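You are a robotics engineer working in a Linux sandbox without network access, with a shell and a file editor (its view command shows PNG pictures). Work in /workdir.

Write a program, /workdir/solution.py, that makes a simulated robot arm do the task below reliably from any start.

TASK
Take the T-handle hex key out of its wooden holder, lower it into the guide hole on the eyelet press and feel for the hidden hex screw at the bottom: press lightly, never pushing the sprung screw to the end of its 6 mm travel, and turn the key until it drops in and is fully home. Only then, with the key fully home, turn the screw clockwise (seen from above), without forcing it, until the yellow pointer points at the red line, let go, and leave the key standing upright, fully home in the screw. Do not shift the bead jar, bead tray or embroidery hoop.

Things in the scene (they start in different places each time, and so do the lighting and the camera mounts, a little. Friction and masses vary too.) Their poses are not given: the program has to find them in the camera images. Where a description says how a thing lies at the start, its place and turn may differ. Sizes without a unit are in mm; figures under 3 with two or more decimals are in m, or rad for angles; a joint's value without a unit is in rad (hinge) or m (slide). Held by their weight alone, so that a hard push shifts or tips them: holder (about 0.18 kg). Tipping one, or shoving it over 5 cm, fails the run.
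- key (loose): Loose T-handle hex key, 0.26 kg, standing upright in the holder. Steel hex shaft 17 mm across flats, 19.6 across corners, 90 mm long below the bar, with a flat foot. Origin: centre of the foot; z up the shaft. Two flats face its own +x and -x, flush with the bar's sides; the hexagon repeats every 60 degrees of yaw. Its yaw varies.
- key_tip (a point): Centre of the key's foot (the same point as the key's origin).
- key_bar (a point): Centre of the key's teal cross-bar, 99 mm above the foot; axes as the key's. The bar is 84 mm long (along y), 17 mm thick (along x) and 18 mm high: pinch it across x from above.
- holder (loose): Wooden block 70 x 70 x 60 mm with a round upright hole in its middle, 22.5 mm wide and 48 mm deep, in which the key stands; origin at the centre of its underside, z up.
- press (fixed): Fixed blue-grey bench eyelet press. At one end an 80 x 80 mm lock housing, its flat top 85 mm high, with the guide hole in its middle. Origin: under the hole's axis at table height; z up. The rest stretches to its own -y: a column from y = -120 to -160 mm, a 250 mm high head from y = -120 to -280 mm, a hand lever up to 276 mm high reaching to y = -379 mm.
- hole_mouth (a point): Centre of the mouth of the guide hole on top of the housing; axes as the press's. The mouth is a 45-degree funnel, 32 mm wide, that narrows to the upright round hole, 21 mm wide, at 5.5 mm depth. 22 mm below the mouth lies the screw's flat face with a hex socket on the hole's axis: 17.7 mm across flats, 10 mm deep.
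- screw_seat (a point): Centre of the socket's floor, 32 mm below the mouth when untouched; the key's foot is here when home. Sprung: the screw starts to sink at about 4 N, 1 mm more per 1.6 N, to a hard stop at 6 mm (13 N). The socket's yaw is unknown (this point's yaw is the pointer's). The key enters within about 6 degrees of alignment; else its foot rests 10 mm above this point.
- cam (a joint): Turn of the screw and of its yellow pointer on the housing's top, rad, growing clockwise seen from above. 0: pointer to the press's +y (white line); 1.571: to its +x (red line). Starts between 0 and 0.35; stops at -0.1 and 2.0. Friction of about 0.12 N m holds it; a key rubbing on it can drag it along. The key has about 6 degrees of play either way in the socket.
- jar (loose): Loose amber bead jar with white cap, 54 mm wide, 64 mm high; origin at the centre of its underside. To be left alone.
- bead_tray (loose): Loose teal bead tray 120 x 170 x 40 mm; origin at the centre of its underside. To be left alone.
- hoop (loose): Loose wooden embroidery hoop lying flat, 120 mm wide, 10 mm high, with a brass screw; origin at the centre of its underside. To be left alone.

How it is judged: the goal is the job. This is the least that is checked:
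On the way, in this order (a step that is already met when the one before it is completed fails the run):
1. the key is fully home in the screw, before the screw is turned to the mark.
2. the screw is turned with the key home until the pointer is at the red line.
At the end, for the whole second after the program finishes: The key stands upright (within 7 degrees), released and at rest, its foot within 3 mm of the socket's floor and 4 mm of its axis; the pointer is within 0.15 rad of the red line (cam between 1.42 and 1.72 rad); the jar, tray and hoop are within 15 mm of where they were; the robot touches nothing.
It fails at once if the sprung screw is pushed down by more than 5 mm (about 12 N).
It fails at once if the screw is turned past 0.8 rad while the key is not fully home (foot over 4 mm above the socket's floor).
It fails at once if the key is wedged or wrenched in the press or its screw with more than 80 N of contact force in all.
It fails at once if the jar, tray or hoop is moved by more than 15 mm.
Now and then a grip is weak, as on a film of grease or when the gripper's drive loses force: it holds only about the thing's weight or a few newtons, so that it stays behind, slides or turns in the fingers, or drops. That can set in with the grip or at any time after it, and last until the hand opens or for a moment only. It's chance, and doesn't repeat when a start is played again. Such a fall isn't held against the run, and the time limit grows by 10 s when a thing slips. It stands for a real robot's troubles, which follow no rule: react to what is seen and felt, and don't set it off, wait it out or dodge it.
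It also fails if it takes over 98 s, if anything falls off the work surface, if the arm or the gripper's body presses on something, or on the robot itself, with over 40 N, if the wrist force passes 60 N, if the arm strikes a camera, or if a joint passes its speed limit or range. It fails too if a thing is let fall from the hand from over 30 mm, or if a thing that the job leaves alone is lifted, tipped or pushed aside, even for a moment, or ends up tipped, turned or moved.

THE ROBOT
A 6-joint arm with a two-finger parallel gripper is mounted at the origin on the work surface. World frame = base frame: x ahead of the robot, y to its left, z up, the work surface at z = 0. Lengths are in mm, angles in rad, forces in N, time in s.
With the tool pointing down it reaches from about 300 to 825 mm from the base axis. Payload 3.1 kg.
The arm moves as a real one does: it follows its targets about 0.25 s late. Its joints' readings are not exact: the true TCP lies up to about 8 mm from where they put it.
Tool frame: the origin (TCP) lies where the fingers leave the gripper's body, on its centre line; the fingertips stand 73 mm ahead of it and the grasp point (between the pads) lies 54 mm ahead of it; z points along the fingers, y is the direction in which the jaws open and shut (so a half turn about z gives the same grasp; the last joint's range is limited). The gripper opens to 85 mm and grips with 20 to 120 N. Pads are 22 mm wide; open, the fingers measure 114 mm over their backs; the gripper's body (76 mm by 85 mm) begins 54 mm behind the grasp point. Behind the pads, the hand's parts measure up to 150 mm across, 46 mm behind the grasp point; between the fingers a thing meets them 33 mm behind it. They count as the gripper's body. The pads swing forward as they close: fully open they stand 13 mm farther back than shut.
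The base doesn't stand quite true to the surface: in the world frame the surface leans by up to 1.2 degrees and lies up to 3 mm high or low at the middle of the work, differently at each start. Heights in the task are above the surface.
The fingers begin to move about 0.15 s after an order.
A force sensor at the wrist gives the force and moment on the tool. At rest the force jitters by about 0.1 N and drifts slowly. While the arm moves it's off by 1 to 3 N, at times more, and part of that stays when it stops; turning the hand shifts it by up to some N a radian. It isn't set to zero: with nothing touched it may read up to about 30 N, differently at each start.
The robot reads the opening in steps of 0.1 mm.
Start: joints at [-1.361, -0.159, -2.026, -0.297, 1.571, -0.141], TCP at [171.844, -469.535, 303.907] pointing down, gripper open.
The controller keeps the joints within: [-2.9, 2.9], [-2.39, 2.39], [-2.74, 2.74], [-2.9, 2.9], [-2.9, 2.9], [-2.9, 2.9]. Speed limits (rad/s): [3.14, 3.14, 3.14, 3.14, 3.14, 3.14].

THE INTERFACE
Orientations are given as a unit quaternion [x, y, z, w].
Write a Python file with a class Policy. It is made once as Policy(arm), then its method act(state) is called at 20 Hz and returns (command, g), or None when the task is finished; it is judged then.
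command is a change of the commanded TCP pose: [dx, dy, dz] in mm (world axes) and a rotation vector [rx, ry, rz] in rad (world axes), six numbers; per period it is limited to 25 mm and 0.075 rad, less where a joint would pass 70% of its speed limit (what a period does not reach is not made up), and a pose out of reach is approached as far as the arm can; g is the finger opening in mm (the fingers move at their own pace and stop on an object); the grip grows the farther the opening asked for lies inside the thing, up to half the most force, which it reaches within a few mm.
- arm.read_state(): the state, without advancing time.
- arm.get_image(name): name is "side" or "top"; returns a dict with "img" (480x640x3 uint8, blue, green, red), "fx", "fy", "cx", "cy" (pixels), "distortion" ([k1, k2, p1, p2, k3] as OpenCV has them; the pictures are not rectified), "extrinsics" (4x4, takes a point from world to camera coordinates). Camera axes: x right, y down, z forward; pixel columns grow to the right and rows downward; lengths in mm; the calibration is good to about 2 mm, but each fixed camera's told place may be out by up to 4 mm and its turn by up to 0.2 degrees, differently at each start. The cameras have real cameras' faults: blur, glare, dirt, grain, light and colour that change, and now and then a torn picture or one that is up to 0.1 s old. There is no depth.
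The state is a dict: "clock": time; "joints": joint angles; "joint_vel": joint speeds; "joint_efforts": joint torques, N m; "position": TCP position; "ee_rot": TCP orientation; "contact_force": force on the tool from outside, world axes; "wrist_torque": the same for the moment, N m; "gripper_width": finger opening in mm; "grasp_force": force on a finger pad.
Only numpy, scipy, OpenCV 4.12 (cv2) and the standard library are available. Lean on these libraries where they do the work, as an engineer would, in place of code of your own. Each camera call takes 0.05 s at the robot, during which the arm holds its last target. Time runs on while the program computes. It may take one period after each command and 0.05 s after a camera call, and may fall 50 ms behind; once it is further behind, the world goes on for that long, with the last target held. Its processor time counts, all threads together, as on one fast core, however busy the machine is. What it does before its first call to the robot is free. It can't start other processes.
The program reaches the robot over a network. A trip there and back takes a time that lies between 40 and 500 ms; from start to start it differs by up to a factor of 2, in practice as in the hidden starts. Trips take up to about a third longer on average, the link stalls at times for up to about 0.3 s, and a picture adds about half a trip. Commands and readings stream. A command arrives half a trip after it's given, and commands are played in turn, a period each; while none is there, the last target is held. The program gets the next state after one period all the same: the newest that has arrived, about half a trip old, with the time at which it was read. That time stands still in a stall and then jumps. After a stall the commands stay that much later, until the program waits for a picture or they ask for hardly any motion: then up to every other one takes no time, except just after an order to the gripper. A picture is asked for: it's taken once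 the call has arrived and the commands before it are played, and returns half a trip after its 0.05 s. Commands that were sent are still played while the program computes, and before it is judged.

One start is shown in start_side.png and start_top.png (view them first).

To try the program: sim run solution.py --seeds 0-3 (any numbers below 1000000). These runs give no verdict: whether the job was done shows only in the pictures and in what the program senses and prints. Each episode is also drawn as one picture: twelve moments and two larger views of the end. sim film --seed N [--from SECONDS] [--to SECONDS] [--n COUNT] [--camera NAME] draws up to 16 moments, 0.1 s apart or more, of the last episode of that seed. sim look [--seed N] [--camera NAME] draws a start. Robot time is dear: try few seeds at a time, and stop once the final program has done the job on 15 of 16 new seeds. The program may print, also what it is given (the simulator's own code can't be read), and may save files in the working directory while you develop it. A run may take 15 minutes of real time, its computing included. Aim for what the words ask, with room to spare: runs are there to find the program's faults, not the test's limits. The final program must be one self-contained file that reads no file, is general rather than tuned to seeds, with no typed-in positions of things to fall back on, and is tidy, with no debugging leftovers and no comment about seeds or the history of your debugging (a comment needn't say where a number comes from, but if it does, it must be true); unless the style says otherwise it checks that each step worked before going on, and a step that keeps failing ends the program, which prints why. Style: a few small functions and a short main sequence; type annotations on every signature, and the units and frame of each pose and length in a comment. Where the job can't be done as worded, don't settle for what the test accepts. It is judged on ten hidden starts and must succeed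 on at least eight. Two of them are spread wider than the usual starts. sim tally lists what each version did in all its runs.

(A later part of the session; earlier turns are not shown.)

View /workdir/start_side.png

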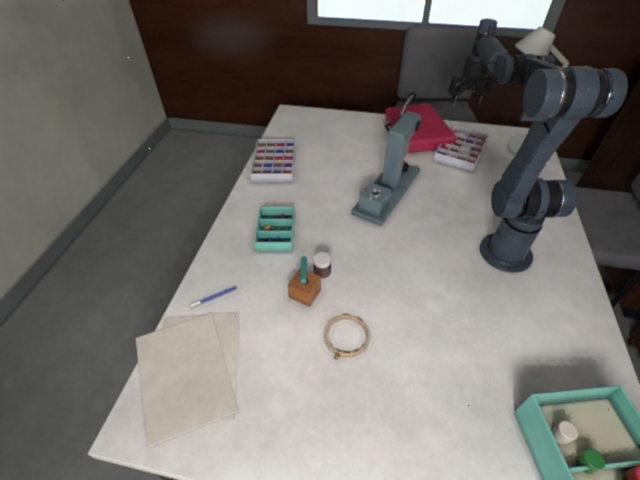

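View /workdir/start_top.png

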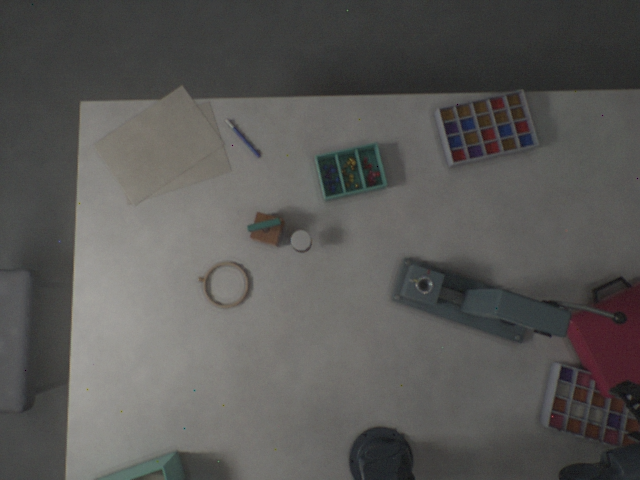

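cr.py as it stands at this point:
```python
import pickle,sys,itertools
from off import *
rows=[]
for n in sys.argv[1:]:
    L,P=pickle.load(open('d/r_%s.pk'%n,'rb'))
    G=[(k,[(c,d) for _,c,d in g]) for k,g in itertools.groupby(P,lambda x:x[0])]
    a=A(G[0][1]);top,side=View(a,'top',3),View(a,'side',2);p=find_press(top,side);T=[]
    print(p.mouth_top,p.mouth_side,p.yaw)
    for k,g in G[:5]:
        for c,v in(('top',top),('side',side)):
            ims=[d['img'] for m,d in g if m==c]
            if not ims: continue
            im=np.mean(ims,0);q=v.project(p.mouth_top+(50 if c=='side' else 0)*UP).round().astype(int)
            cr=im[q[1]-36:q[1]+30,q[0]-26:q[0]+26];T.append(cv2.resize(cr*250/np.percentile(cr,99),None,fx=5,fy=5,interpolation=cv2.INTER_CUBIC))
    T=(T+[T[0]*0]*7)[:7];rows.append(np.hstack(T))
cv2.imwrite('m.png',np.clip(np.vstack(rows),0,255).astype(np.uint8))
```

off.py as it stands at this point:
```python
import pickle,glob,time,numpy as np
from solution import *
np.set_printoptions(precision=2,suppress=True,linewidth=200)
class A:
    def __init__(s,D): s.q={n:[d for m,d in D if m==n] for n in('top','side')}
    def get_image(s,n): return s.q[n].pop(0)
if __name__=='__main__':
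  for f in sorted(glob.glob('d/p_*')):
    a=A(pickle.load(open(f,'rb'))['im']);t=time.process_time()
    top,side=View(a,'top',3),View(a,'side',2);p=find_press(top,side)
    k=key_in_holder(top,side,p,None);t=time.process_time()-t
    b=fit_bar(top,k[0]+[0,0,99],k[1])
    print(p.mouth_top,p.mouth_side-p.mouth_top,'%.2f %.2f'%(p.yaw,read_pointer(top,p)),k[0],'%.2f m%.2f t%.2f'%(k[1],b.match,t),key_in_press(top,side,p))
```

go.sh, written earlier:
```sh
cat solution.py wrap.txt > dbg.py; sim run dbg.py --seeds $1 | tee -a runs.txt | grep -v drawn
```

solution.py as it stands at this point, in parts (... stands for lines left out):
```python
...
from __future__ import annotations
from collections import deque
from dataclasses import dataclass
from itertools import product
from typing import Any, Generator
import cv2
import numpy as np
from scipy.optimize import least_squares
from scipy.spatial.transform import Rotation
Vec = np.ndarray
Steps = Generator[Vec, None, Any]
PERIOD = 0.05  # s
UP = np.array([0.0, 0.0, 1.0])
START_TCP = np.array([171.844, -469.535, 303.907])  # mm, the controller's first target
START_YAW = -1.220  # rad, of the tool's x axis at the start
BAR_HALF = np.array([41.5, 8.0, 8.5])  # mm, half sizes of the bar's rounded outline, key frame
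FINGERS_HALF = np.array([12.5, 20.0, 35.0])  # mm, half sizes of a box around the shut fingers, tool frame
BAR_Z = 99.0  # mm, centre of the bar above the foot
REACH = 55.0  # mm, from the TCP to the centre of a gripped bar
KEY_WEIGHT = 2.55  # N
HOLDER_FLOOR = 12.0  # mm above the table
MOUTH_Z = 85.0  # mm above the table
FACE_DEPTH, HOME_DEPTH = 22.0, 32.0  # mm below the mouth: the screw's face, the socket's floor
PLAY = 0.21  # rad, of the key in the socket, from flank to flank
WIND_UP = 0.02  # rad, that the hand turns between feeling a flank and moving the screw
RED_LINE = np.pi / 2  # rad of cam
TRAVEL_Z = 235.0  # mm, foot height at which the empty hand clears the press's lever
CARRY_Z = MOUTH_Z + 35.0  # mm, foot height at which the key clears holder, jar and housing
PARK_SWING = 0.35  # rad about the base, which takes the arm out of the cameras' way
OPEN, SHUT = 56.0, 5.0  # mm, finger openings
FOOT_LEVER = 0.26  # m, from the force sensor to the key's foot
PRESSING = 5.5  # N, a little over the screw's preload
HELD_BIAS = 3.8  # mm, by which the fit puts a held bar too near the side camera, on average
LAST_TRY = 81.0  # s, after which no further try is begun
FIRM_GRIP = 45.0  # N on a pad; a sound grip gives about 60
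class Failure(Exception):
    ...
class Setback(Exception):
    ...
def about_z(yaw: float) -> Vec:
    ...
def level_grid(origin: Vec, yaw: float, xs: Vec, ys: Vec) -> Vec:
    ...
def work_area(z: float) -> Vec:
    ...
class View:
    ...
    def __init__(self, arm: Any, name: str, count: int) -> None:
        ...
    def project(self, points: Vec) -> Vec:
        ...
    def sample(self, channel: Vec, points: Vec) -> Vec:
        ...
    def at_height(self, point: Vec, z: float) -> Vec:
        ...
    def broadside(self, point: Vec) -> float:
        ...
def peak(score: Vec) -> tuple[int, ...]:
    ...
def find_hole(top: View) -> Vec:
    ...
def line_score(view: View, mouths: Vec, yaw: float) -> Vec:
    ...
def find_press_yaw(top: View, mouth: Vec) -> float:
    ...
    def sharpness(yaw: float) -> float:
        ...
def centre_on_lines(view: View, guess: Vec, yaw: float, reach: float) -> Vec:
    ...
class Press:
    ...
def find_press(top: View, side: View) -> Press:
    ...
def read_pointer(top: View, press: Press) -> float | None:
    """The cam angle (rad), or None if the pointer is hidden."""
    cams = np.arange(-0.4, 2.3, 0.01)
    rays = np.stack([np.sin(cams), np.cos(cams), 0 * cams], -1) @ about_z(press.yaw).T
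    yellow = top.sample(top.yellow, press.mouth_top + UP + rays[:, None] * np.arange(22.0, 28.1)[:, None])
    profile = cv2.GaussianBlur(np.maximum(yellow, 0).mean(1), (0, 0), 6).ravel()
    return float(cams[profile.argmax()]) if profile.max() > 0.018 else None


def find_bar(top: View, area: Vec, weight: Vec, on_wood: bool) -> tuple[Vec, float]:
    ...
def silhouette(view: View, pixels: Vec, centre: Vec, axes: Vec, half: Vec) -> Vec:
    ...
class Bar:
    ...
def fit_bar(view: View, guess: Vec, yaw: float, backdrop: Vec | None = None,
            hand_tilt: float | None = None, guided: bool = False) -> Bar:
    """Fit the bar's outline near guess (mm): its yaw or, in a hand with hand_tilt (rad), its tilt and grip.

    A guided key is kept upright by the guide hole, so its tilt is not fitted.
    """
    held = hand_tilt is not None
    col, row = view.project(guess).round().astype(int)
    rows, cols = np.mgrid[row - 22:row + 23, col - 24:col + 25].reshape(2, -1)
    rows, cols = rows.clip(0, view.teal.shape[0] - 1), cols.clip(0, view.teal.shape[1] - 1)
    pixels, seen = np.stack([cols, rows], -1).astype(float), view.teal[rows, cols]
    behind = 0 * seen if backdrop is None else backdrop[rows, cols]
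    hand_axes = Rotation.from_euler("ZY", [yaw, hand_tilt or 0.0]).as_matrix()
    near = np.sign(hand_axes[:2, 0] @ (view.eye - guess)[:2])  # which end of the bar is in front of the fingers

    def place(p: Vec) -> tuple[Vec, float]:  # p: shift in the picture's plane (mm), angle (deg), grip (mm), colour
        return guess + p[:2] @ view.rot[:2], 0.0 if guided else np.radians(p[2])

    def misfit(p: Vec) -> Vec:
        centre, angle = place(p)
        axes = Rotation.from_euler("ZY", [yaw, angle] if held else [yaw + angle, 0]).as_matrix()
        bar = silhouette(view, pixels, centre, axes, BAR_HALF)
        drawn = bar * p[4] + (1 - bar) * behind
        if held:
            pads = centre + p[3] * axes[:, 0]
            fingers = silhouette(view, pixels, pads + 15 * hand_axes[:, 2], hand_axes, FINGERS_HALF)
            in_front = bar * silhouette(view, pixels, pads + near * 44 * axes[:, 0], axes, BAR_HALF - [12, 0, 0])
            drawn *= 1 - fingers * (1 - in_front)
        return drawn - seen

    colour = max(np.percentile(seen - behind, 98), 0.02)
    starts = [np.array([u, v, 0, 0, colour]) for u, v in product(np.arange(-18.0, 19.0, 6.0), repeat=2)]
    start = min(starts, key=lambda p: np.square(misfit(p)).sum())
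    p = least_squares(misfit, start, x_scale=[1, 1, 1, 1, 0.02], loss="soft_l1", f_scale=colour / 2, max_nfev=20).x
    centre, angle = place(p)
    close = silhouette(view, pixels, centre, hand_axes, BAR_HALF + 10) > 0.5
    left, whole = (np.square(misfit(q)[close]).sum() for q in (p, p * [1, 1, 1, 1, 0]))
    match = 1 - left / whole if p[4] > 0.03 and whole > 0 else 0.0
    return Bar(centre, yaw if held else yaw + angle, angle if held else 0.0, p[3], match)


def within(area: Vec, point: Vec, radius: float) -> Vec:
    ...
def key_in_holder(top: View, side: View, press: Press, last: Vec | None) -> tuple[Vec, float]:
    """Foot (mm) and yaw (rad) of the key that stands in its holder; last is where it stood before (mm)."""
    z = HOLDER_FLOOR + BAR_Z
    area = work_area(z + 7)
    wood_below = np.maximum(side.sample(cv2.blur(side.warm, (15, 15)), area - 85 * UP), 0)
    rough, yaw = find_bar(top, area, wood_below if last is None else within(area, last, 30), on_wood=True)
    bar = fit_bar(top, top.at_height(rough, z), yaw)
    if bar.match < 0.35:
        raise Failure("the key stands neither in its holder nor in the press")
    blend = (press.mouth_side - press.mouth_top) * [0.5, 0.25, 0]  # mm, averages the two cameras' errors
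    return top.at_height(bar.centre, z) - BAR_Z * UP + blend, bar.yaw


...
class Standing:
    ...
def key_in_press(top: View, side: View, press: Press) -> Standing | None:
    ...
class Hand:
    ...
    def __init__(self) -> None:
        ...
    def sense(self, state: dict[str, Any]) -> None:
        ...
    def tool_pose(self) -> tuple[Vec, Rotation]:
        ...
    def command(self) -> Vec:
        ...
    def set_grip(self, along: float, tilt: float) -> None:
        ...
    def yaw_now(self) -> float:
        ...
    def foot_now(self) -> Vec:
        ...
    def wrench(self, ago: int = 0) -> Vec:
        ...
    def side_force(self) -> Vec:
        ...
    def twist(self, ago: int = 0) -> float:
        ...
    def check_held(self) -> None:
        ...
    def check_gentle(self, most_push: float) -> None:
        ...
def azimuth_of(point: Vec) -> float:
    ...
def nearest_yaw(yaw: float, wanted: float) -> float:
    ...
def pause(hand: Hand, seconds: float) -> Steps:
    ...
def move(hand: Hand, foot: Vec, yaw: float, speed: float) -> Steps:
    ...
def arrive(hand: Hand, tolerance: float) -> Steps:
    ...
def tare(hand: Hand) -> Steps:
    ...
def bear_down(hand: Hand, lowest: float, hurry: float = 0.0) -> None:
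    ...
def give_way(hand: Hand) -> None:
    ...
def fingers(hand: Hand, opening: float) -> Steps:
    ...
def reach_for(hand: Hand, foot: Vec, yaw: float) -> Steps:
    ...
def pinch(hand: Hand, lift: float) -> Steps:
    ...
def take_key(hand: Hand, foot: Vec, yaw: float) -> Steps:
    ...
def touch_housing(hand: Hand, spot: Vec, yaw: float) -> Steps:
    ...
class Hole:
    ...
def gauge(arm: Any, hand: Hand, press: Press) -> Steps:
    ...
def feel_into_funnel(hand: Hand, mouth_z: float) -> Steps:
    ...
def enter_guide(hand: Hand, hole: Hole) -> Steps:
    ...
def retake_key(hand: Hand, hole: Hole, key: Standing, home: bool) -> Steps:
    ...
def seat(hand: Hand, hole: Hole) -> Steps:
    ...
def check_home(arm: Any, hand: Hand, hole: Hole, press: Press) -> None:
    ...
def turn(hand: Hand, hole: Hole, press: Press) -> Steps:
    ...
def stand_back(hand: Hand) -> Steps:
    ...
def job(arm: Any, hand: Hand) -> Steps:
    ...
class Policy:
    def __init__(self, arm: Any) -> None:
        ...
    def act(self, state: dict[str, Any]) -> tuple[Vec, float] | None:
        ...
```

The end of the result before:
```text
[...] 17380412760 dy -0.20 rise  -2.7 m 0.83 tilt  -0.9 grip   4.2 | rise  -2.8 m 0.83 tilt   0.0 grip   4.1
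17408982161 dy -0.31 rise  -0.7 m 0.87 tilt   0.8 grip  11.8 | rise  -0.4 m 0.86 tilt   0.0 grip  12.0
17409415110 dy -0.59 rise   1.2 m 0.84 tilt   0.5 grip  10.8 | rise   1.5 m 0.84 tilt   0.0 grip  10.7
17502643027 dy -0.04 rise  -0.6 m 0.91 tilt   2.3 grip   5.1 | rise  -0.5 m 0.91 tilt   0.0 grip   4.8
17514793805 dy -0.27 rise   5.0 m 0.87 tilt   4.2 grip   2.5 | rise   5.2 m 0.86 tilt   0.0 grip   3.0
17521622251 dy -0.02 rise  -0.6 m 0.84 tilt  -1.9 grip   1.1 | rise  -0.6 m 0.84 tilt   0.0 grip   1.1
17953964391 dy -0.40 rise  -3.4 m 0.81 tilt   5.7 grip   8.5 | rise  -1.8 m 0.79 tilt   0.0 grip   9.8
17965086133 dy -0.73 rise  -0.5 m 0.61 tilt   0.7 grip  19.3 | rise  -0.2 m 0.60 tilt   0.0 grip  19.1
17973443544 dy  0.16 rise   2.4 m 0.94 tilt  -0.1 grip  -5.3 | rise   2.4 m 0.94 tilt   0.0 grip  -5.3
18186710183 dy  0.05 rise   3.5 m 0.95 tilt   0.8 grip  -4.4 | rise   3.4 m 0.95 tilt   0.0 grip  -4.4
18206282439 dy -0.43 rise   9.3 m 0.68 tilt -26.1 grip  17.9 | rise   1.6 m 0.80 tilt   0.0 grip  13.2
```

```bash
cd /workdir && awk 'length>120' solution.py; python3 -m pyflakes solution.py 2>/dev/null; md5sum solution.py; sim run solution.py --seeds 200-207 | tee -a final.txt
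```

```text
066f5516e7aae43faa17cddefda0d442  solution.py
seed 200: ran (54.88 s, 0.45 s of it while the program computed)
  peaks (forces smoothed over 0.04 s; joint_speed as a share of its limit): {'wrist_N': 8.91, 'joint_speed': 0.46}
  printed:
    Done: the key is home and the pointer is felt at 1.56 rad.
seed 201: ran (40.7 s, 0.59 s of it while the program computed)
  peaks (forces smoothed over 0.04 s; joint_speed as a share of its limit): {'wrist_N': 9.89, 'joint_speed': 0.47}
  printed:
    Done: the key is home and the pointer is seen at 1.57 rad.
seed 202: ran (41.65 s, 0.45 s of it while the program computed)
  peaks (forces smoothed over 0.04 s; joint_speed as a share of its limit): {'wrist_N': 9.48, 'joint_speed': 0.28}
  printed:
    Done: the key is home and the pointer is seen at 1.58 rad.
seed 203: ran (39.18 s, 0.77 s of it while the program computed)
  peaks (forces smoothed over 0.04 s; joint_speed as a share of its limit): {'wrist_N': 8.39, 'joint_speed': 0.4}
  printed:
    Done: the key is home and the pointer is seen at 1.59 rad.
seed 204: ran (54.63 s, 0.68 s of it while the program computed)
  peaks (forces smoothed over 0.04 s; joint_speed as a share of its limit): {'wrist_N': 9.2, 'joint_speed': 0.47}
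  printed:
    Trying again: the key turns too stiffly.
    Done: the key is home and the pointer is seen at 1.58 rad.
seed 205: ran (35.91 s, 0.48 s of it while the program computed)
  peaks (forces smoothed over 0.04 s; joint_speed as a share of its limit): {'wrist_N': 8.45, 'joint_speed': 0.3}
  printed:
    Stopped: the key does not show upright in the hand.
seed 206: ran (38.83 s, 0.61 s of it while the program computed)
  peaks (forces smoothed over 0.04 s; joint_speed as a share of its limit): {'wrist_N': 10.11, 'joint_speed': 0.49}
  printed:
    Done: the key is home and the pointer is seen at 1.62 rad.
seed 207: ran (45.52 s, 0.61 s of it while the program computed)
  peaks (forces smoothed over 0.04 s; joint_speed as a share of its limit): {'wrist_N': 6.81, 'joint_speed': 0.48}
  printed:
    Done: the key is home and the pointer is seen at 1.51 rad.
seed 200 drawn, picture: /workdir/pics/film_91_200.png
seed 201 drawn, picture: /workdir/pics/film_91_201.png
seed 202 drawn, picture: /workdir/pics/film_91_202.png
seed 203 drawn, picture: /workdir/pics/film_91_203.png
seed 204 drawn, picture: /workdir/pics/film_91_204.png
seed 205 drawn, picture: /workdir/pics/film_91_205.png
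seed 206 drawn, picture: /workdir/pics/film_91_206.png
seed 207 drawn, picture: /workdir/pics/film_91_207.png
8 run
```

View /workdir/pics/film_91_205.png

```bash
cd /workdir && bash go.sh 205
```

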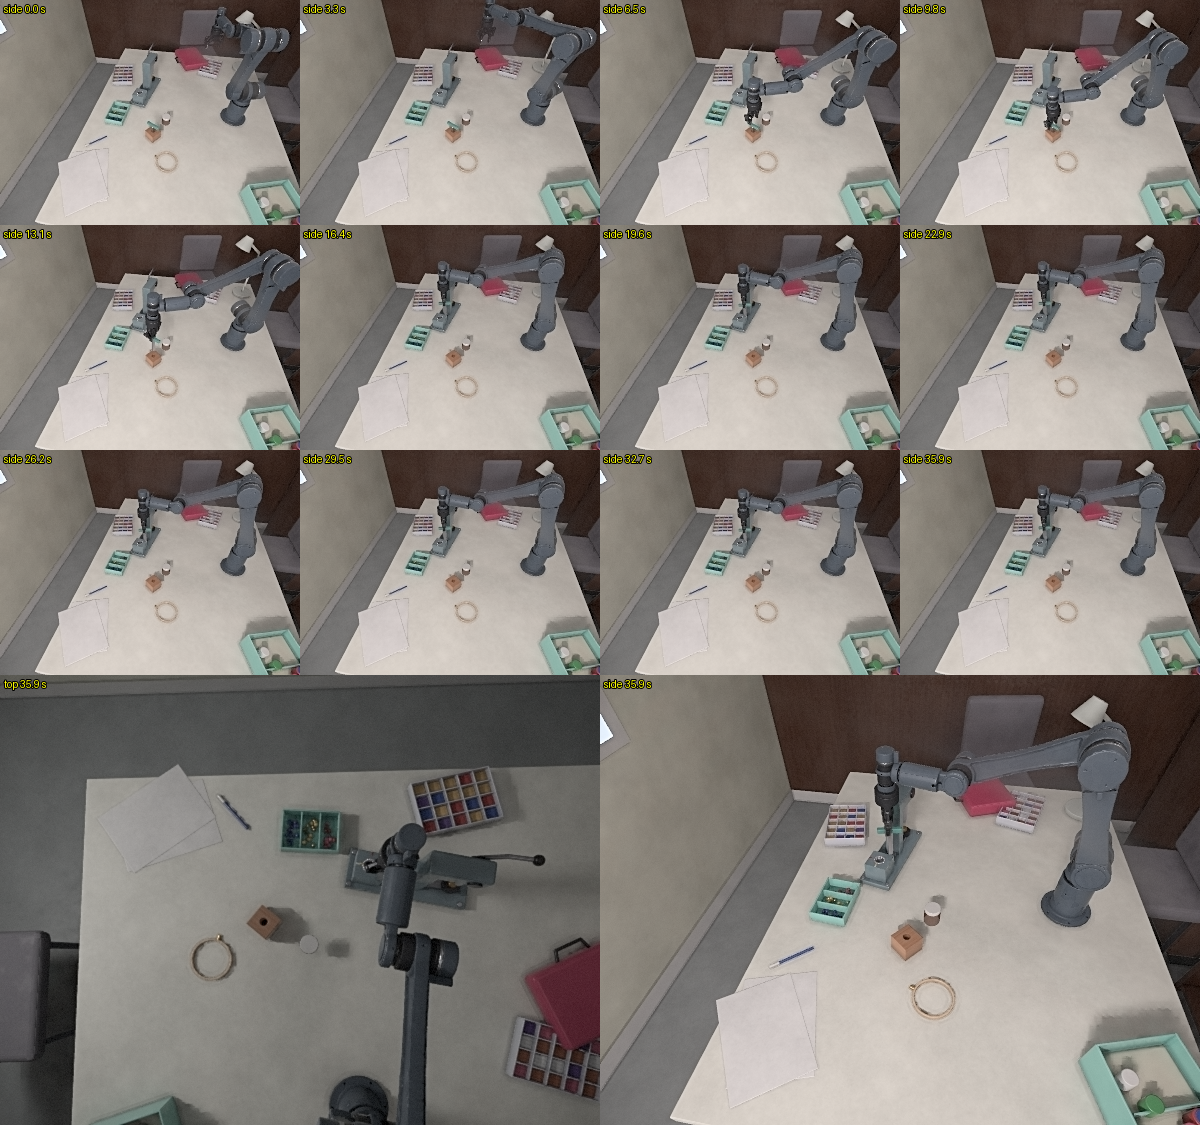

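```text
seed 205: ran (35.99 s, 0.48 s of it while the program computed)
  peaks (forces smoothed over 0.04 s; joint_speed as a share of its limit): {'wrist_N': 8.52, 'joint_speed': 0.3}
  printed:
     fit [0.5 0.  0.1] yaw 2.681 tilt 0.0 grip 0.0 match 0.90
     fit [-4.7 -2.4  1.4] yaw 0.247 tilt 0.5 grip 5.0 match 0.00
     fit [-5.2 -2.4  1.3] yaw 0.247 tilt 0.5 grip 5.1 match 0.00
     fit [-4.7 -2.3  1.3] yaw 0.247 tilt 0.4 grip 4.9 match 0.00
    Stopped: the key does not show upright in the hand.
    log 18465755348
1 run
```

```bash
cd /workdir && python3 cr.py 18465755348; cat > col.py <<'E'
import pickle,glob,itertools
import off
from off import *
import solution as S
_ls=S.least_squares
last=[None]
def ls(*a,**k):
    r=_ls(*a,**k);last[0]=r.x;return r
S.least_squares=ls
out=[]
for f in sorted(glob.glob('d/r_*.pk'))[-60:]:
    try:
        L,P=pickle.load(open(f,'rb'))
        G=[(k,[(c,d) for _,c,d in g]) for k,g in itertools.groupby(P,lambda x:x[0])]
        a=A(G[0][1]);top,side=S.View(a,'top',3),S.View(a,'side',2);p=S.find_press(top,side)
        S.key_in_holder(top,side,p,None);c0=last[0][4]
    except Exception as e: continue
    k,g=G[1]
    if [c for c,_ in g]!=['side','side']: continue
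    s=S.View(A(g),'side',2);guess=p.mouth_side+about_z(p.yaw)@[-27,-20,0]+99*UP
    b=S.fit_bar(s,guess,p.facing,p.backdrop,0.0);c1=last[0][4]
    b0=S.fit_bar(side,guess,p.facing,p.backdrop*0,0.0);c2=last[0][4]
    print(f[4:-3],'top %.3f held %.3f m %.2f | empty %.3f m %.2f'%(c0,c1,b.match,c2,b0.match))
E
python3 col.py
```

View /workdir/m.png

```text
[657.   -49.25  85.  ] [659.69 -49.84  85.  ] -0.21816615649929122
15748354330 top 0.044 held 0.089 m 0.92 | empty -0.008 m 0.00
15766644947 top 0.111 held 0.101 m 0.92 | empty 0.006 m 0.00
15798364085 top 0.097 held 0.074 m 0.87 | empty 0.009 m 0.00
15968530462 top 0.112 held 0.107 m 0.90 | empty 0.021 m 0.00
15969148379 top 0.088 held 0.101 m 0.93 | empty 0.008 m 0.00
15997152153 top 0.097 held 0.074 m 0.86 | empty 0.009 m 0.00
16042536211 top 0.111 held 0.100 m 0.93 | empty 0.006 m 0.00
16369394605 top 0.091 held 0.084 m 0.87 | empty 0.002 m 0.00
16374978980 top 0.088 held 0.102 m 0.94 | empty 0.008 m 0.00
16379907138 top 0.111 held 0.101 m 0.92 | empty 0.006 m 0.00
16439894379 top 0.106 held 0.090 m 0.91 | empty 0.004 m 0.00
16459290682 top 0.091 held 0.091 m 0.92 | empty 0.016 m 0.00
16650781202 top 0.089 held 0.085 m 0.91 | empty 0.010 m 0.00
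16657424458 top 0.086 held 0.084 m 0.91 | empty -0.016 m 0.00
16663609024 top 0.106 held 0.086 m 0.94 | empty 0.003 m 0.00
16671169655 top 0.080 held 0.098 m 0.94 | empty -0.010 m 0.00
16720358192 top 0.096 held 0.078 m 0.91 | empty 0.001 m 0.00
16731111429 top 0.097 held 0.078 m 0.91 | empty 0.005 m 0.00
16752833565 top 0.095 held 0.061 m 0.85 | empty 0.011 m 0.00
16779643385 top 0.098 held 0.078 m 0.90 | empty 0.008 m 0.00
16947004356 top 0.080 held 0.083 m 0.94 | empty -0.010 m 0.00
16951086309 top 0.098 held 0.076 m 0.89 | empty 0.008 m 0.00
16952511092 top 0.097 held 0.078 m 0.91 | empty 0.005 m 0.00
17063366709 top 0.106 held 0.094 m 0.95 | empty 0.003 m 0.00
17080601947 top 0.097 held 0.077 m 0.91 | empty 0.005 m 0.00
17115170917 top 0.111 held 0.102 m 0.93 | empty 0.006 m 0.00
17257315449 top 0.097 held 0.077 m 0.90 | empty 0.005 m 0.00
17264152063 top 0.111 held 0.102 m 0.93 | empty 0.006 m 0.00
17327545122 top 0.114 held 0.106 m 0.93 | empty 0.017 m 0.00
17333508254 top 0.107 held 0.096 m 0.92 | empty 0.009 m 0.00
17340689327 top 0.089 held 0.072 m 0.91 | empty -0.008 m 0.00
17380412760 top 0.089 held 0.078 m 0.87 | empty -0.006 m 0.00
17408982161 top 0.086 held 0.091 m 0.92 | empty -0.019 m 0.00
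17409415110 top 0.083 held 0.081 m 0.90 | empty 0.003 m 0.00
17502643027 top 0.097 held 0.078 m 0.90 | empty 0.005 m 0.00
17514793805 top 0.097 held 0.075 m 0.86 | empty 0.009 m 0.00
17521622251 top 0.089 held 0.077 m 0.86 | empty -0.006 m 0.00
17535541491 top 0.086 held 0.093 m 0.92 | empty -0.019 m 0.00
17953964391 top 0.116 held 0.116 m 0.94 | empty 0.007 m 0.00
17965086133 top 0.101 held 0.094 m 0.91 | empty 0.103 m 0.87
17973443544 top 0.102 held 0.083 m 0.93 | empty -0.008 m 0.00
18021351395 top 0.094 held 0.104 m 0.93 | empty -0.093 m 0.00
18186710183 top 0.102 held 0.083 m 0.93 | empty -0.008 m 0.00
18206282439 top 0.094 held 0.105 m 0.93 | empty -0.093 m 0.00
18465755348 top 0.083 held 0.027 m 0.00 | empty -0.016 m 0.00
```

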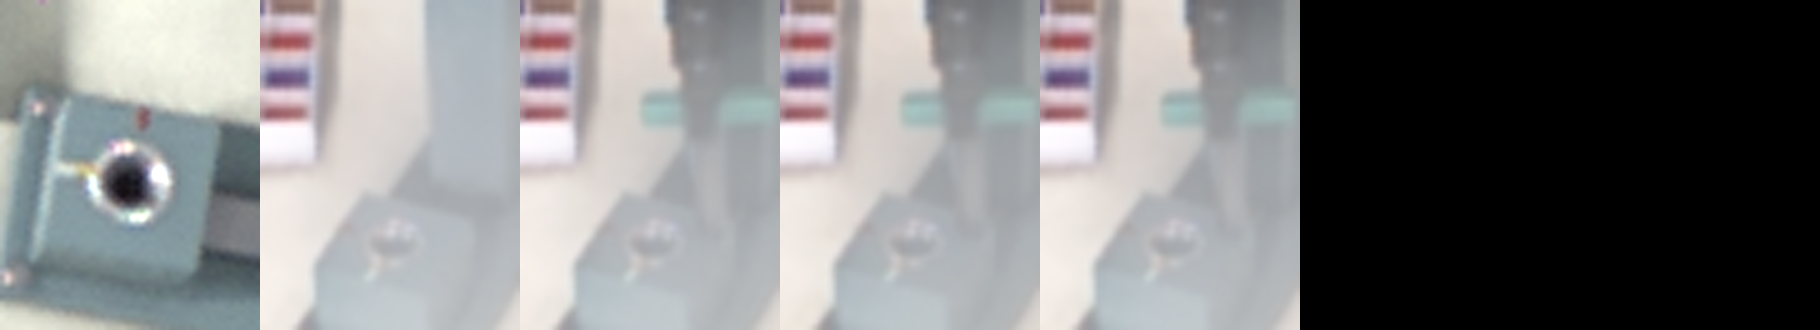

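```bash
cd /workdir && sed -i 's/if p\[4\] > 0.03 and whole > 0/if p[4] > 0.0 and whole > 0/' solution.py && cat > col2.py <<'E'
import pickle,glob,itertools
from off import *
import solution as S
_ls=S.least_squares
last=[None]
def ls(*a,**k):
    r=_ls(*a,**k);last[0]=r.x;return r
S.least_squares=ls
seen=set()
for f in sorted(glob.glob('d/r_*.pk'))[::-1]:
    try:
        L,P=pickle.load(open(f,'rb'))
        G=[(k,[(c,d) for _,c,d in g]) for k,g in itertools.groupby(P,lambda x:x[0])]
        a=A(G[0][1]);top,side=S.View(a,'top',3),S.View(a,'side',2);p=S.find_press(top,side)
        foot,_=S.key_in_holder(top,side,p,None)
    except Exception as e: continue
    key=tuple((p.mouth_top/4).round())
    if key in seen: continue
    seen.add(key)
    o=[]
    k,g=G[1]
    if [c for c,_ in g]==['side','side']:
        s=S.View(A(g),'side',2);guess=p.mouth_side+about_z(p.yaw)@[-27,-20,0]+99*UP
        b=S.fit_bar(s,guess,p.facing,p.backdrop,0.0);o.append('held %.3f %.2f'%(last[0][4],b.match))
    # empty press, top view
    z=152;area=work_area(z+7);r,y=S.find_bar(top,area,S.within(area,p.mouth_top,30),False)
    b=S.fit_bar(top,top.at_height(r,z),y);o.append('emptypress top %.3f %.2f'%(last[0][4],b.match))
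    s1=S.View(A([x for x in G[0][1] if x[0]=='side'][:1]),'side',1);s2=S.View(A([x for x in G[0][1] if x[0]=='side'][1:]),'side',1)
    b=S.fit_bar(s1,p.mouth_side+67*UP,y,s2.teal);o.append('side %.3f %.2f'%(last[0][4],b.match))
    k,g=G[-1]
    if len(g)==5 and len(G)>2:
        a=A(g);t2,s2=S.View(a,'top',3),S.View(a,'side',2)
        z=111;area=work_area(z+7);r,y=S.find_bar(t2,area,S.within(area,foot,30),True)
        b=S.fit_bar(t2,t2.at_height(r,z),y);o.append('emptyholder %.3f %.2f'%(last[0][4],b.match))
    print(f[4:-3],' | '.join(o))
E
python3 col2.py
```

```text
18465755348 held 0.027 0.74 | emptypress top -0.020 0.00 | side -0.008 0.00
18206282439 held 0.105 0.93 | emptypress top -0.024 0.00 | side -0.009 0.00 | emptyholder 0.013 0.43
18186710183 held 0.083 0.93 | emptypress top 0.002 0.01 | side -0.000 0.00 | emptyholder 0.007 0.07
17965086133 held 0.094 0.91 | emptypress top 0.005 0.06 | side 0.002 0.09 | emptyholder 0.010 0.37
17953964391 held 0.116 0.94 | emptypress top 0.009 0.10 | side 0.006 0.24 | emptyholder 0.018 0.30
17535541491 held 0.093 0.92 | emptypress top -0.027 0.00 | side -0.017 0.00 | emptyholder -0.015 0.00
17521622251 held 0.077 0.86 | emptypress top -0.012 0.00 | side -0.001 0.00 | emptyholder 0.013 0.39
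17514793805 held 0.075 0.86 | emptypress top 0.009 0.13 | side 0.008 0.63 | emptyholder -0.012 0.00
17502643027 held 0.078 0.90 | emptypress top 0.010 0.07 | side 0.004 0.13 | emptyholder 0.015 0.29
17409415110 held 0.081 0.90 | emptypress top -0.017 0.00 | side 0.009 0.06 | emptyholder 0.006 0.15
17340689327 held 0.072 0.91 | emptypress top -0.014 0.00 | side -0.007 0.00 | emptyholder 0.014 0.19
17333508254 held 0.096 0.92 | emptypress top 0.006 0.11 | side 0.005 0.03 | emptyholder 0.013 0.33
17327545122 held 0.106 0.93 | emptypress top 0.016 0.19 | side 0.011 0.70 | emptyholder 0.025 0.43
17264152063 held 0.102 0.93 | emptypress top 0.012 0.17 | side 0.007 0.36 | emptyholder 0.027 0.44
17063366709 held 0.094 0.95 | emptypress top -0.020 0.00 | side -0.005 0.00 | emptyholder 0.006 0.11
16951086309 held 0.076 0.89 | emptypress top 0.007 0.08 | side 0.005 0.26 | emptyholder 0.008 0.16
16947004356 held 0.083 0.94 | emptypress top -0.009 0.00 | side 0.001 0.01 | emptyholder 0.010 0.49
16752833565 held 0.061 0.85 | emptypress top 0.010 0.17 | side 0.002 0.03 | emptyholder 0.015 0.51
16720358192 held 0.078 0.91 | emptypress top -0.017 0.00 | side -0.003 0.00 | emptyholder 0.004 0.03
16657424458 held 0.084 0.91 | emptypress top -0.019 0.00 | side -0.011 0.00 | emptyholder -0.011 0.00
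16650781202 held 0.085 0.91 | emptypress top -0.018 0.00 | side -0.004 0.00 | emptyholder 0.011 0.38
16459290682 held 0.091 0.92 | emptypress top -0.008 0.00 | side 0.014 0.74 | emptyholder 0.008 0.25
16439894379 held 0.090 0.91 | emptypress top 0.010 0.13 | side -0.009 0.00 | emptyholder 0.021 0.30
16374978980 held 0.102 0.94 | emptypress top -0.013 0.00 | side -0.000 0.00 | emptyholder 0.013 0.31
16369394605 held 0.084 0.87 | emptypress top -0.003 0.00 | side 0.001 0.01 | emptyholder 0.009 0.30
15968530462 held 0.107 0.90 | emptypress top 0.012 0.14 | side 0.001 0.00 | emptyholder 0.045 0.59
15748354330 held 0.089 0.92 | emptypress top -0.015 0.00 | side -0.003 0.00
```

```bash
cd /workdir && sed -i 's/if p\[4\] > 0.0 and whole > 0/if p[4] > 0.012 and whole > 0/; s/if bar.match < 0.35:/if bar.match < 0.5:/; s/profile.max() > 0.018/profile.max() > 0.008/' solution.py && cat off.py | head -40; python3 off.py | tail -40; bash go.sh 205
```

```text
import pickle,glob,time,numpy as np
from solution import *
np.set_printoptions(precision=2,suppress=True,linewidth=200)
class A:
    def __init__(s,D): s.q={n:[d for m,d in D if m==n] for n in('top','side')}
    def get_image(s,n): return s.q[n].pop(0)
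if __name__=='__main__':
  for f in sorted(glob.glob('d/p_*')):
    a=A(pickle.load(open(f,'rb'))['im']);t=time.process_time()
    top,side=View(a,'top',3),View(a,'side',2);p=find_press(top,side)
    k=key_in_holder(top,side,p,None);t=time.process_time()-t
    b=fit_bar(top,k[0]+[0,0,99],k[1])
    print(p.mouth_top,p.mouth_side-p.mouth_top,'%.2f %.2f'%(p.yaw,read_pointer(top,p)),k[0],'%.2f m%.2f t%.2f'%(k[1],b.match,t),key_in_press(top,side,p))
[584.95  90.36  85.  ] [ 5.05 -5.22  0.  ] 0.31 0.15 [400.29 192.39  12.  ] 1.06 m0.96 t0.49 None
[576.49   3.69  85.  ] [-6.04  1.67  0.  ] -0.35 0.31 [537.06 190.45  12.  ] 1.45 m0.76 t0.46 None
[ 567.6  -111.02   85.  ] [1.14 8.02 0.  ] -0.30 0.27 [559.96 177.48  12.  ] 1.82 m0.90 t0.45 None
[557.25  42.4   85.  ] [-0.82 -5.24  0.  ] -0.30 0.14 [525.44 249.73  12.  ] 1.31 m0.89 t0.44 None
[582.  40.  85.] [0.98 4.14 0.  ] -0.17 0.13 [428.21  50.26  12.  ] 2.26 m0.95 t0.43 None
[460.62 -37.97  85.  ] [-0.8   4.96  0.  ] 0.06 0.16 [708.44 115.19  12.  ] 1.56 m0.92 t0.45 None
[553.61 -73.65  85.  ] [0.77 0.18 0.  ] -0.09 0.23 [550.12 189.91  12.  ] 2.14 m0.92 t0.43 None
[621.02 -94.73  85.  ] [-0.81  5.24  0.  ] -0.18 0.31 [540.85  52.05  12.  ] 1.32 m0.96 t0.44 None
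[440.98 -47.08  85.  ] [-0.97 -4.02  0.  ] 0.20 0.13 [532.05  76.32  12.  ] 1.47 m0.96 t0.43 None
[ 505.2  -176.45   85.  ] [-1.67  8.59  0.  ] 0.19 0.31 [609.85 229.45  12.  ] 1.02 m0.83 t0.42 None
[ 555.21 -123.39   85.  ] [-2.01  7.46  0.  ] -0.24 0.06 [566.49  92.1   12.  ] 0.96 m0.96 t0.43 None
[ 472.23 -180.45   85.  ] [ 8.06 -0.33  0.  ] -0.32 0.33 [440.33  55.41  12.  ] 2.14 m0.97 t0.44 None
[604.95 -47.9   85.  ] [2.3  8.46 0.  ] -0.32 0.23 [529.43 113.74  12.  ] 1.84 m0.96 t0.45 None
[ 465.83 -139.01   85.  ] [-1.94 -3.01  0.  ] -0.14 0.16 [494.58 125.51  12.  ] 1.73 m0.95 t0.45 None
[ 568.1 -148.3   85. ] [-2.64 -1.74  0.  ] 0.26 0.00 [425.33 125.83  12.  ] 2.07 m0.87 t0.46 None
[581.15 -86.17  85.  ] [ 0.12 -5.25  0.  ] 0.07 0.31 [636.46 308.11  12.  ] 1.96 m0.88 t0.50 None
[644.03 -51.82  85.  ] [1.16 0.47 0.  ] -0.26 0.28 [549.82 130.91  12.  ] 2.07 m0.95 t0.50 None
[660.21 -55.01  85.  ] [ 0.22 -0.76  0.  ] -0.04 0.05 [542.12 109.11  12.  ] 1.60 m0.93 t0.50 None
[613.75  26.5   85.  ] [-4.25 -9.75  0.  ] 0.00 0.09 [657.53 231.22  12.  ] 1.58 m0.95 t0.54 None
[537.32 -47.81  85.  ] [1.77 3.08 0.  ] 0.17 0.06 [461.8  112.76  12.  ] 0.67 m0.93 t0.45 None
[567.09  50.38  85.  ] [2.  2.3 0. ] -0.10 0.01 [442.5  105.61  12.  ] 1.64 m0.97 t0.46 None
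[507.8  -31.74  85.  ] [-1.06  6.16  0.  ] -0.11 0.07 [553.1  185.54  12.  ] 1.85 m0.95 t0.46 None
[562.5  -85.75  85.  ] [ 8.  -7.5  0. ] 0.00 0.31 [539.1   56.54  12.  ] 1.96 m0.94 t0.49 None
[ 440.18 -197.74   85.  ] [ 5.86 -3.15  0.  ] 0.10 0.02 [557.18 122.38  12.  ] 1.22 m0.95 t0.50 None
[ 580.69 -220.93   85.  ] [3.42 0.76 0.  ] 0.15 0.20 [650.44 115.1   12.  ] 1.58 m0.91 t0.55 None
[481.95  17.49  85.  ] [-0.72 -3.57  0.  ] 0.08 0.38 [532.72 268.63  12.  ] 1.53 m0.94 t0.58 None
[565.69 -79.94  85.  ] [ -1.78 -10.     0.  ] -0.35 0.17 [505.89 125.07  12.  ] 2.08 m0.94 t0.45 None
[ 543.24 -160.02   85.  ] [ 9.67 -5.21  0.  ] 0.23 0.01 [489.06  78.94  12.  ] 2.12 m0.88 t0.45 None
[526.71  12.68  85.  ] [ 0.59 -1.81  0.  ] -0.09 0.14 [508.89 232.53  12.  ] 1.35 m0.95 t0.48 None
[508.3  -77.74  85.  ] [ 3.21 -4.21  0.  ] 0.31 0.20 [648.99 228.43  12.  ] 1.83 m0.58 t0.47 None
[693.83 -22.01  85.  ] [ 2.01 -0.17  0.  ] -0.21 0.02 [537.57 174.    12.  ] 2.61 m0.95 t0.44 None
[708.49  70.61  85.  ] [-1.15  3.64  0.  ] -0.24 0.01 [622.36 243.43  12.  ] 1.20 m0.94 t0.47 None
[ 487.52 -202.56   85.  ] [3.1  1.58 0.  ] 0.10 0.18 [580.61 197.65  12.  ] 0.94 m0.93 t0.45 None
[ 566.58 -142.16   85.  ] [  5.02 -10.46   0.  ] -0.20 0.19 [594.74 157.32  12.  ] 1.11 m0.94 t0.48 None
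[ 641.41 -164.93   85.  ] [10.59 12.82  0.  ] 0.05 0.26 [580.43 196.06  12.  ] 1.02 m0.94 t0.47 None
[ 642.11 -164.85   85.  ] [-5.79 -1.74  0.  ] -0.23 0.30 [588.32  82.68  12.  ] 2.50 m0.75 t0.47 None
seed 205: ran (61.45 s, 0.9 s of it while the program computed)
  peaks (forces smoothed over 0.04 s; joint_speed as a share of its limit): {'wrist_N': 8.39, 'joint_speed': 0.3}
  printed:
     fit [0.5 0.  0.1] yaw 2.681 tilt 0.0 grip 0.0 match 0.90
     fit [-4.8 -2.3  1.3] yaw 0.247 tilt 0.5 grip 4.9 match 0.76
    Trying again: the key turns too stiffly.
     fit [-1.   0.1 -0.1] yaw 2.936 tilt 0.0 grip 0.0 match 0.88
     fit [ 1.5  3.3 -2.7] yaw 2.940 tilt 0.0 grip 0.0 match 0.85
     fit [-0.6 -0.4 -0.1] yaw 1.259 tilt 0.0 grip 9.4 match 0.85
     fit [ 1.1  3.8 -3.2] yaw 1.264 tilt 0.0 grip 0.0 match 0.78
    Done: the key is home and the pointer is felt at 1.56 rad.
    max fz 8.9 side 8.4 tw 0.17 q6 1.85
    seat 29.6-49.3 swing 1.44
    turn dz -1.0 1.5 fz 7.2
    WEAK 11.15 13.4083
    log 18704224673
1 run
```

```bash
cd /workdir && sed -i 's/if bar.match < 0.5:/if bar.match < 0.35:/' solution.py; cat lg.py; python3 lg.py 18704224673 4 29 42
```

```text
import pickle,sys,numpy as np
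np.set_printoptions(precision=1,suppress=True,linewidth=200,sign=' ',floatmode='fixed')
L,_=pickle.load(open('d/r_%s.pk'%sys.argv[1],'rb'))
k=int(sys.argv[2]) if len(sys.argv)>2 else 6
t0,t1=map(float,sys.argv[3:5]) if len(sys.argv)>3 else (None,None)
for i,l in enumerate(L):
    ch=i+1==len(L) or L[i+1]['n'][:1]!=l['n'][:1]
    t=l['st']['clock']
    sel=(l['n'][-1:] in(['enter_guide'],['seat'],['turn'])) if t0 is None else t0<=t<=t1
    if (ch and t0 is None) or (sel and i%k==0):
        print('%-8s %5.2f'%('/'.join(x[:5] for x in l['n']),t),l['fn'],l['foot']-l['fn'],'y %.3f %.2f fz %4.1f'%(l['yn'],l['yaw']-l['yn'],l['w'][2]),l['sf'][:2],'tw %3.0f w %.1f %.0f'%(l['tw']*1e3,l['st']['gripper_width'],l['st']['grasp_force']))
enter/feel_ 29.12 [656.8 -43.5  76.5] [-0.2  0.3 -2.2] y 0.584 0.00 fz  0.0 [-0.0  0.0] tw  -3 w 15.9 62
enter/feel_ 29.32 [656.8 -43.5  75.3] [-0.2  0.3 -2.2] y 0.584 0.00 fz -0.1 [ 0.0  0.0] tw  15 w 15.9 62
enter/feel_ 29.52 [656.8 -43.5  74.1] [-0.2  0.3 -2.2] y 0.584 0.00 fz  0.0 [ 0.0 -0.0] tw   6 w 15.9 62
seat     29.73 [656.8 -43.5  72.9] [-0.2  0.3 -4.2] y 0.584 0.00 fz  0.0 [ 0.0  0.0] tw  -5 w 15.9 62
seat     29.93 [656.8 -43.5  70.4] [-0.1  0.3 -2.2] y 0.584 0.00 fz -0.3 [ 0.0 -0.0] tw -12 w 15.9 62
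seat     30.12 [656.8 -43.6  68.9] [-0.2  0.4 -2.2] y 0.584 0.00 fz -0.2 [ 0.0 -0.0] tw   3 w 15.9 62
seat     30.32 [656.8 -43.6  67.8] [-0.2  0.4 -2.2] y 0.584 0.00 fz  0.0 [-0.0 -0.0] tw   9 w 15.9 62
seat     30.52 [656.8 -43.6  66.7] [-0.2  0.4 -2.2] y 0.584 0.00 fz  0.1 [ 0.0 -0.0] tw -18 w 15.9 62
seat     30.73 [656.8 -43.6  65.5] [-0.2  0.4 -2.2] y 0.584 0.00 fz  0.2 [-0.0 -0.0] tw  -2 w 15.9 62
seat     30.92 [656.8 -43.6  64.4] [-0.2  0.4 -2.2] y 0.584 0.00 fz  0.0 [ 0.0  0.0] tw  11 w 15.9 62
seat     31.12 [656.8 -43.6  63.2] [-0.2  0.4 -2.2] y 0.584 0.00 fz  0.0 [ 0.0  0.0] tw   2 w 15.9 62
seat     31.32 [657.2 -43.6  63.1] [-0.5  0.4 -2.0] y 0.584 0.00 fz  3.0 [-0.6  0.1] tw   0 w 15.9 62
seat     31.52 [657.2 -43.6  62.3] [-0.5  0.4 -1.3] y 0.584 0.00 fz  4.7 [-0.5 -0.1] tw  -9 w 15.9 62
seat     31.72 [657.1 -43.6  61.9] [-0.5  0.4 -1.1] y 0.584 -0.04 fz  5.3 [ 0.1 -0.2] tw -11 w 15.9 62
seat     31.93 [657.1 -43.6  61.6] [-0.4  0.4 -0.9] y 0.570 -0.07 fz  6.2 [ 0.7 -0.5] tw  13 w 15.9 62
seat     32.12 [657.0 -43.5  61.2] [-0.3  0.3 -0.5] y 0.533 -0.08 fz  6.1 [ 0.7 -0.4] tw  -5 w 15.9 62
seat     32.33 [656.9 -43.4  60.9] [-0.2  0.2 -0.2] y 0.490 -0.08 fz  7.0 [ 0.7 -0.8] tw  -5 w 15.9 62
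seat     32.52 [656.8 -43.2  60.7] [-0.1 -0.0  0.0] y 0.446 -0.08 fz  7.1 [ 0.6 -0.9] tw  -1 w 15.9 63
seat     32.73 [656.7 -43.0  60.5] [-0.0 -0.3  0.2] y 0.403 -0.08 fz  8.1 [ 0.9 -0.9] tw -14 w 15.9 63
seat     32.92 [656.7 -42.9  60.4] [ 0.1 -0.4  0.3] y 0.361 -0.08 fz  7.8 [ 1.2 -1.0] tw -10 w 15.9 63
seat     33.12 [656.6 -42.7  60.2] [ 0.2 -0.6  0.4] y 0.315 -0.08 fz  8.1 [ 1.4 -1.0] tw  -4 w 15.9 63
seat/move 33.32 [656.6 -42.6  60.2] [ 0.3 -0.7  0.9] y 0.273 -0.07 fz  8.9 [ 1.8 -1.7] tw -13 w 15.9 63
seat/move 33.52 [656.5 -42.5  60.1] [ 0.3 -0.9  6.4] y 0.229 -0.03 fz  8.6 [ 2.1 -2.3] tw  -7 w 15.9 63
seat/pause 33.73 [656.5 -42.5  60.1] [ 0.4 -0.9  9.1] y 0.208 -0.01 fz  8.5 [ 2.2 -2.6] tw -12 w 15.9 63
seat/pause 33.92 [656.6 -42.7  60.9] [ 0.3 -0.6  8.3] y 0.202 -0.00 fz  7.0 [ 5.0 -2.1] tw  -6 w 15.9 62
seat/pause 34.12 [656.5 -42.8  62.0] [ 0.4 -0.6  7.2] y 0.200 -0.00 fz  4.5 [ 6.5 -2.2] tw -19 w 15.9 62
seat/pause 34.33 [656.5 -42.8  62.2] [ 0.4 -0.5  7.0] y 0.200 -0.00 fz  3.9 [ 7.2 -2.2] tw -27 w 15.9 62
seat     34.52 [656.5 -42.8  62.2] [ 0.7 -0.6 -1.4] y 0.200 -0.00 fz  3.8 [ 7.3 -2.2] tw  -6 w 15.9 62
seat     34.73 [656.7 -42.8  62.5] [ 0.8 -0.8 -1.7] y 0.200 -0.03 fz  3.8 [ 6.8 -2.1] tw   5 w 15.9 62
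seat     34.92 [657.5 -42.8  62.3] [ 0.1 -0.9 -1.5] y 0.191 -0.07 fz  4.7 [-1.1 -0.2] tw   0 w 15.9 62
seat     35.12 [657.9 -43.2  61.6] [-0.3 -0.4 -1.0] y 0.157 -0.08 fz  5.7 [-1.1  0.2] tw   1 w 15.9 62
seat     35.33 [658.0 -43.5  61.3] [-0.5 -0.1 -0.7] y 0.115 -0.08 fz  6.0 [-0.6  0.1] tw   8 w 15.9 62
seat     35.52 [658.0 -43.5  61.1] [-0.4 -0.1 -0.5] y 0.071 -0.08 fz  6.6 [-0.1 -0.0] tw -18 w 15.9 62
seat     35.73 [657.9 -43.5  60.9] [-0.4 -0.1 -0.3] y 0.028 -0.08 fz  7.1 [ 0.1 -0.0] tw -11 w 15.9 62
seat     35.92 [657.9 -43.2  60.8] [-0.3 -0.4 -0.2] y -0.014 -0.08 fz  7.8 [ 0.2 -0.0] tw  -7 w 15.9 62
seat     36.12 [657.9 -43.2  60.7] [-0.3 -0.5 -0.1] y -0.059 -0.08 fz  7.6 [ 0.1  0.1] tw  -5 w 15.9 63
seat     36.33 [657.9 -43.1  60.7] [-0.3 -0.5 -0.1] y -0.103 -0.08 fz  7.1 [ 0.1  0.1] tw  -8 w 15.9 63
seat     36.52 [657.8 -43.0  60.6] [-0.3 -0.6 -0.0] y -0.147 -0.08 fz  7.1 [-0.0  0.1] tw -16 w 15.9 63
seat     36.73 [657.6 -43.1  60.0] [-0.0 -0.5  0.6] y -0.191 -0.08 fz  7.0 [-0.3  0.0] tw -25 w 15.9 62
seat     36.92 [657.4 -43.4  59.1] [ 0.2 -0.2 -2.0] y -0.235 0.03 fz  1.0 [ 2.5 -0.2] tw -44 w 15.9 62
seat     37.12 [657.5 -43.4  58.0] [ 0.3 -0.2 -1.9] y -0.229 0.03 fz  1.3 [ 2.2 -0.1] tw -35 w 15.9 62
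seat     37.33 [657.7 -43.4  57.2] [ 0.1 -0.2 -1.8] y -0.213 0.01 fz  2.1 [ 2.0  0.0] tw  -2 w 15.9 62
seat     37.52 [657.9 -43.3  56.6] [-0.0 -0.3 -1.3] y -0.206 0.00 fz  4.3 [-1.0  0.3] tw -78 w 15.9 62
seat     37.73 [658.0 -43.3  55.9] [-0.2 -0.3 -1.2] y -0.203 0.00 fz  5.2 [-1.8  0.5] tw -63 w 15.9 62
seat     37.92 [658.0 -43.5  55.3] [-0.3 -0.1 -1.1] y -0.203 0.00 fz  5.5 [-1.9  1.4] tw -15 w 15.9 62
seat     38.12 [658.0 -43.6  54.7] [-0.4  0.1 -0.7] y -0.203 0.00 fz  5.9 [-1.9  2.0] tw  -5 w 15.9 62
seat     38.33 [657.9 -43.7  54.3] [-0.4  0.3 -0.3] y -0.203 0.00 fz  6.0 [-1.7  2.4] tw -15 w 15.9 62
seat     38.52 [657.9 -43.7  54.2] [-0.4  0.4 -0.2] y -0.203 0.03 fz  6.0 [-1.5  2.5] tw -19 w 15.9 62
seat     38.73 [657.8 -43.7  54.1] [-0.4  0.6 -0.1] y -0.194 0.07 fz  6.3 [-1.1  2.5] tw -13 w 15.9 62
seat     38.92 [657.7 -43.8  54.0] [-0.4  0.8  0.0] y -0.162 0.08 fz  6.6 [-0.6  2.9] tw -11 w 15.9 62
seat     39.12 [657.6 -43.8  54.0] [-0.3  1.0  0.1] y -0.121 0.08 fz  6.0 [-0.1  3.4] tw  -4 w 15.9 62
seat     39.32 [657.6 -43.9  53.9] [-0.2  1.3  0.1] y -0.079 0.09 fz  6.8 [ 0.3  4.0] tw   3 w 15.9 62
seat     39.52 [657.5 -44.1  53.8] [-0.2  1.6  0.2] y -0.036 0.09 fz  6.7 [ 0.6  4.6] tw -53 w 15.9 62
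stand/finge 39.72 [657.5 -44.0  53.7] [-0.1  1.8  0.3] y 0.007 -0.08 fz  6.4 [ 0.9  5.1] tw -214 w 15.9 63
stand/finge 39.92 [657.5 -43.6  53.7] [-0.1  1.4  0.3] y -0.012 -0.06 fz  6.3 [ 0.9  3.1] tw -109 w 15.9 62
stand/finge 40.12 [657.0 -45.2  53.1] [ 0.4  3.0  1.0] y -0.056 -0.01 fz  3.2 [-0.0 -0.3] tw 240 w 39.1 0
stand/finge/pause 40.32 [657.0 -43.9  52.8] [ 0.4  1.7  1.3] y -0.067 -0.00 fz  3.0 [-0.1 -0.2] tw 386 w 56.0 0
stand/move 40.52 [662.0 -43.3  53.0] [ 0.2  0.7  8.2] y -0.070 -0.00 fz  2.7 [-0.1 -0.2] tw   9 w 56.0 0
stand/move 40.73 [662.0 -43.0  52.8] [  0.3   0.4  35.8] y -0.070 0.00 fz  3.0 [-0.0 -0.2] tw  -3 w 56.0 0
stand/move 40.92 [661.4 -42.8  64.0] [  0.9   0.2  64.3] y -0.071 0.00 fz  1.6 [-0.1 -0.2] tw  -4 w 56.0 0
stand/move 41.12 [662.5 -43.0  94.7] [-0.2  0.4 76.6] y -0.071 0.00 fz  2.9 [-0.1 -0.2] tw  -6 w 56.0 0
stand/move 41.32 [663.1 -43.1 131.8] [-0.8  0.5 77.0] y -0.071 0.00 fz  3.1 [-0.1 -0.2] tw  -1 w 56.0 0
stand/move 41.52 [663.4 -43.1 174.3] [-1.1  0.6 57.4] y -0.071 0.00 fz  1.8 [-0.1 -0.2] tw   7 w 56.0 0
stand/move 41.72 [663.2 -43.1 207.3] [-4.3 -5.2 27.7] y -0.070 -0.01 fz  3.6 [-0.1 -0.2] tw -12 w 56.0 0
stand/move 41.92 [662.3 -43.0 227.4] [-26.9 -42.4   7.6] y -0.071 -0.07 fz  3.1 [-0.1 -0.2] tw  -2 w 56.0 0
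```

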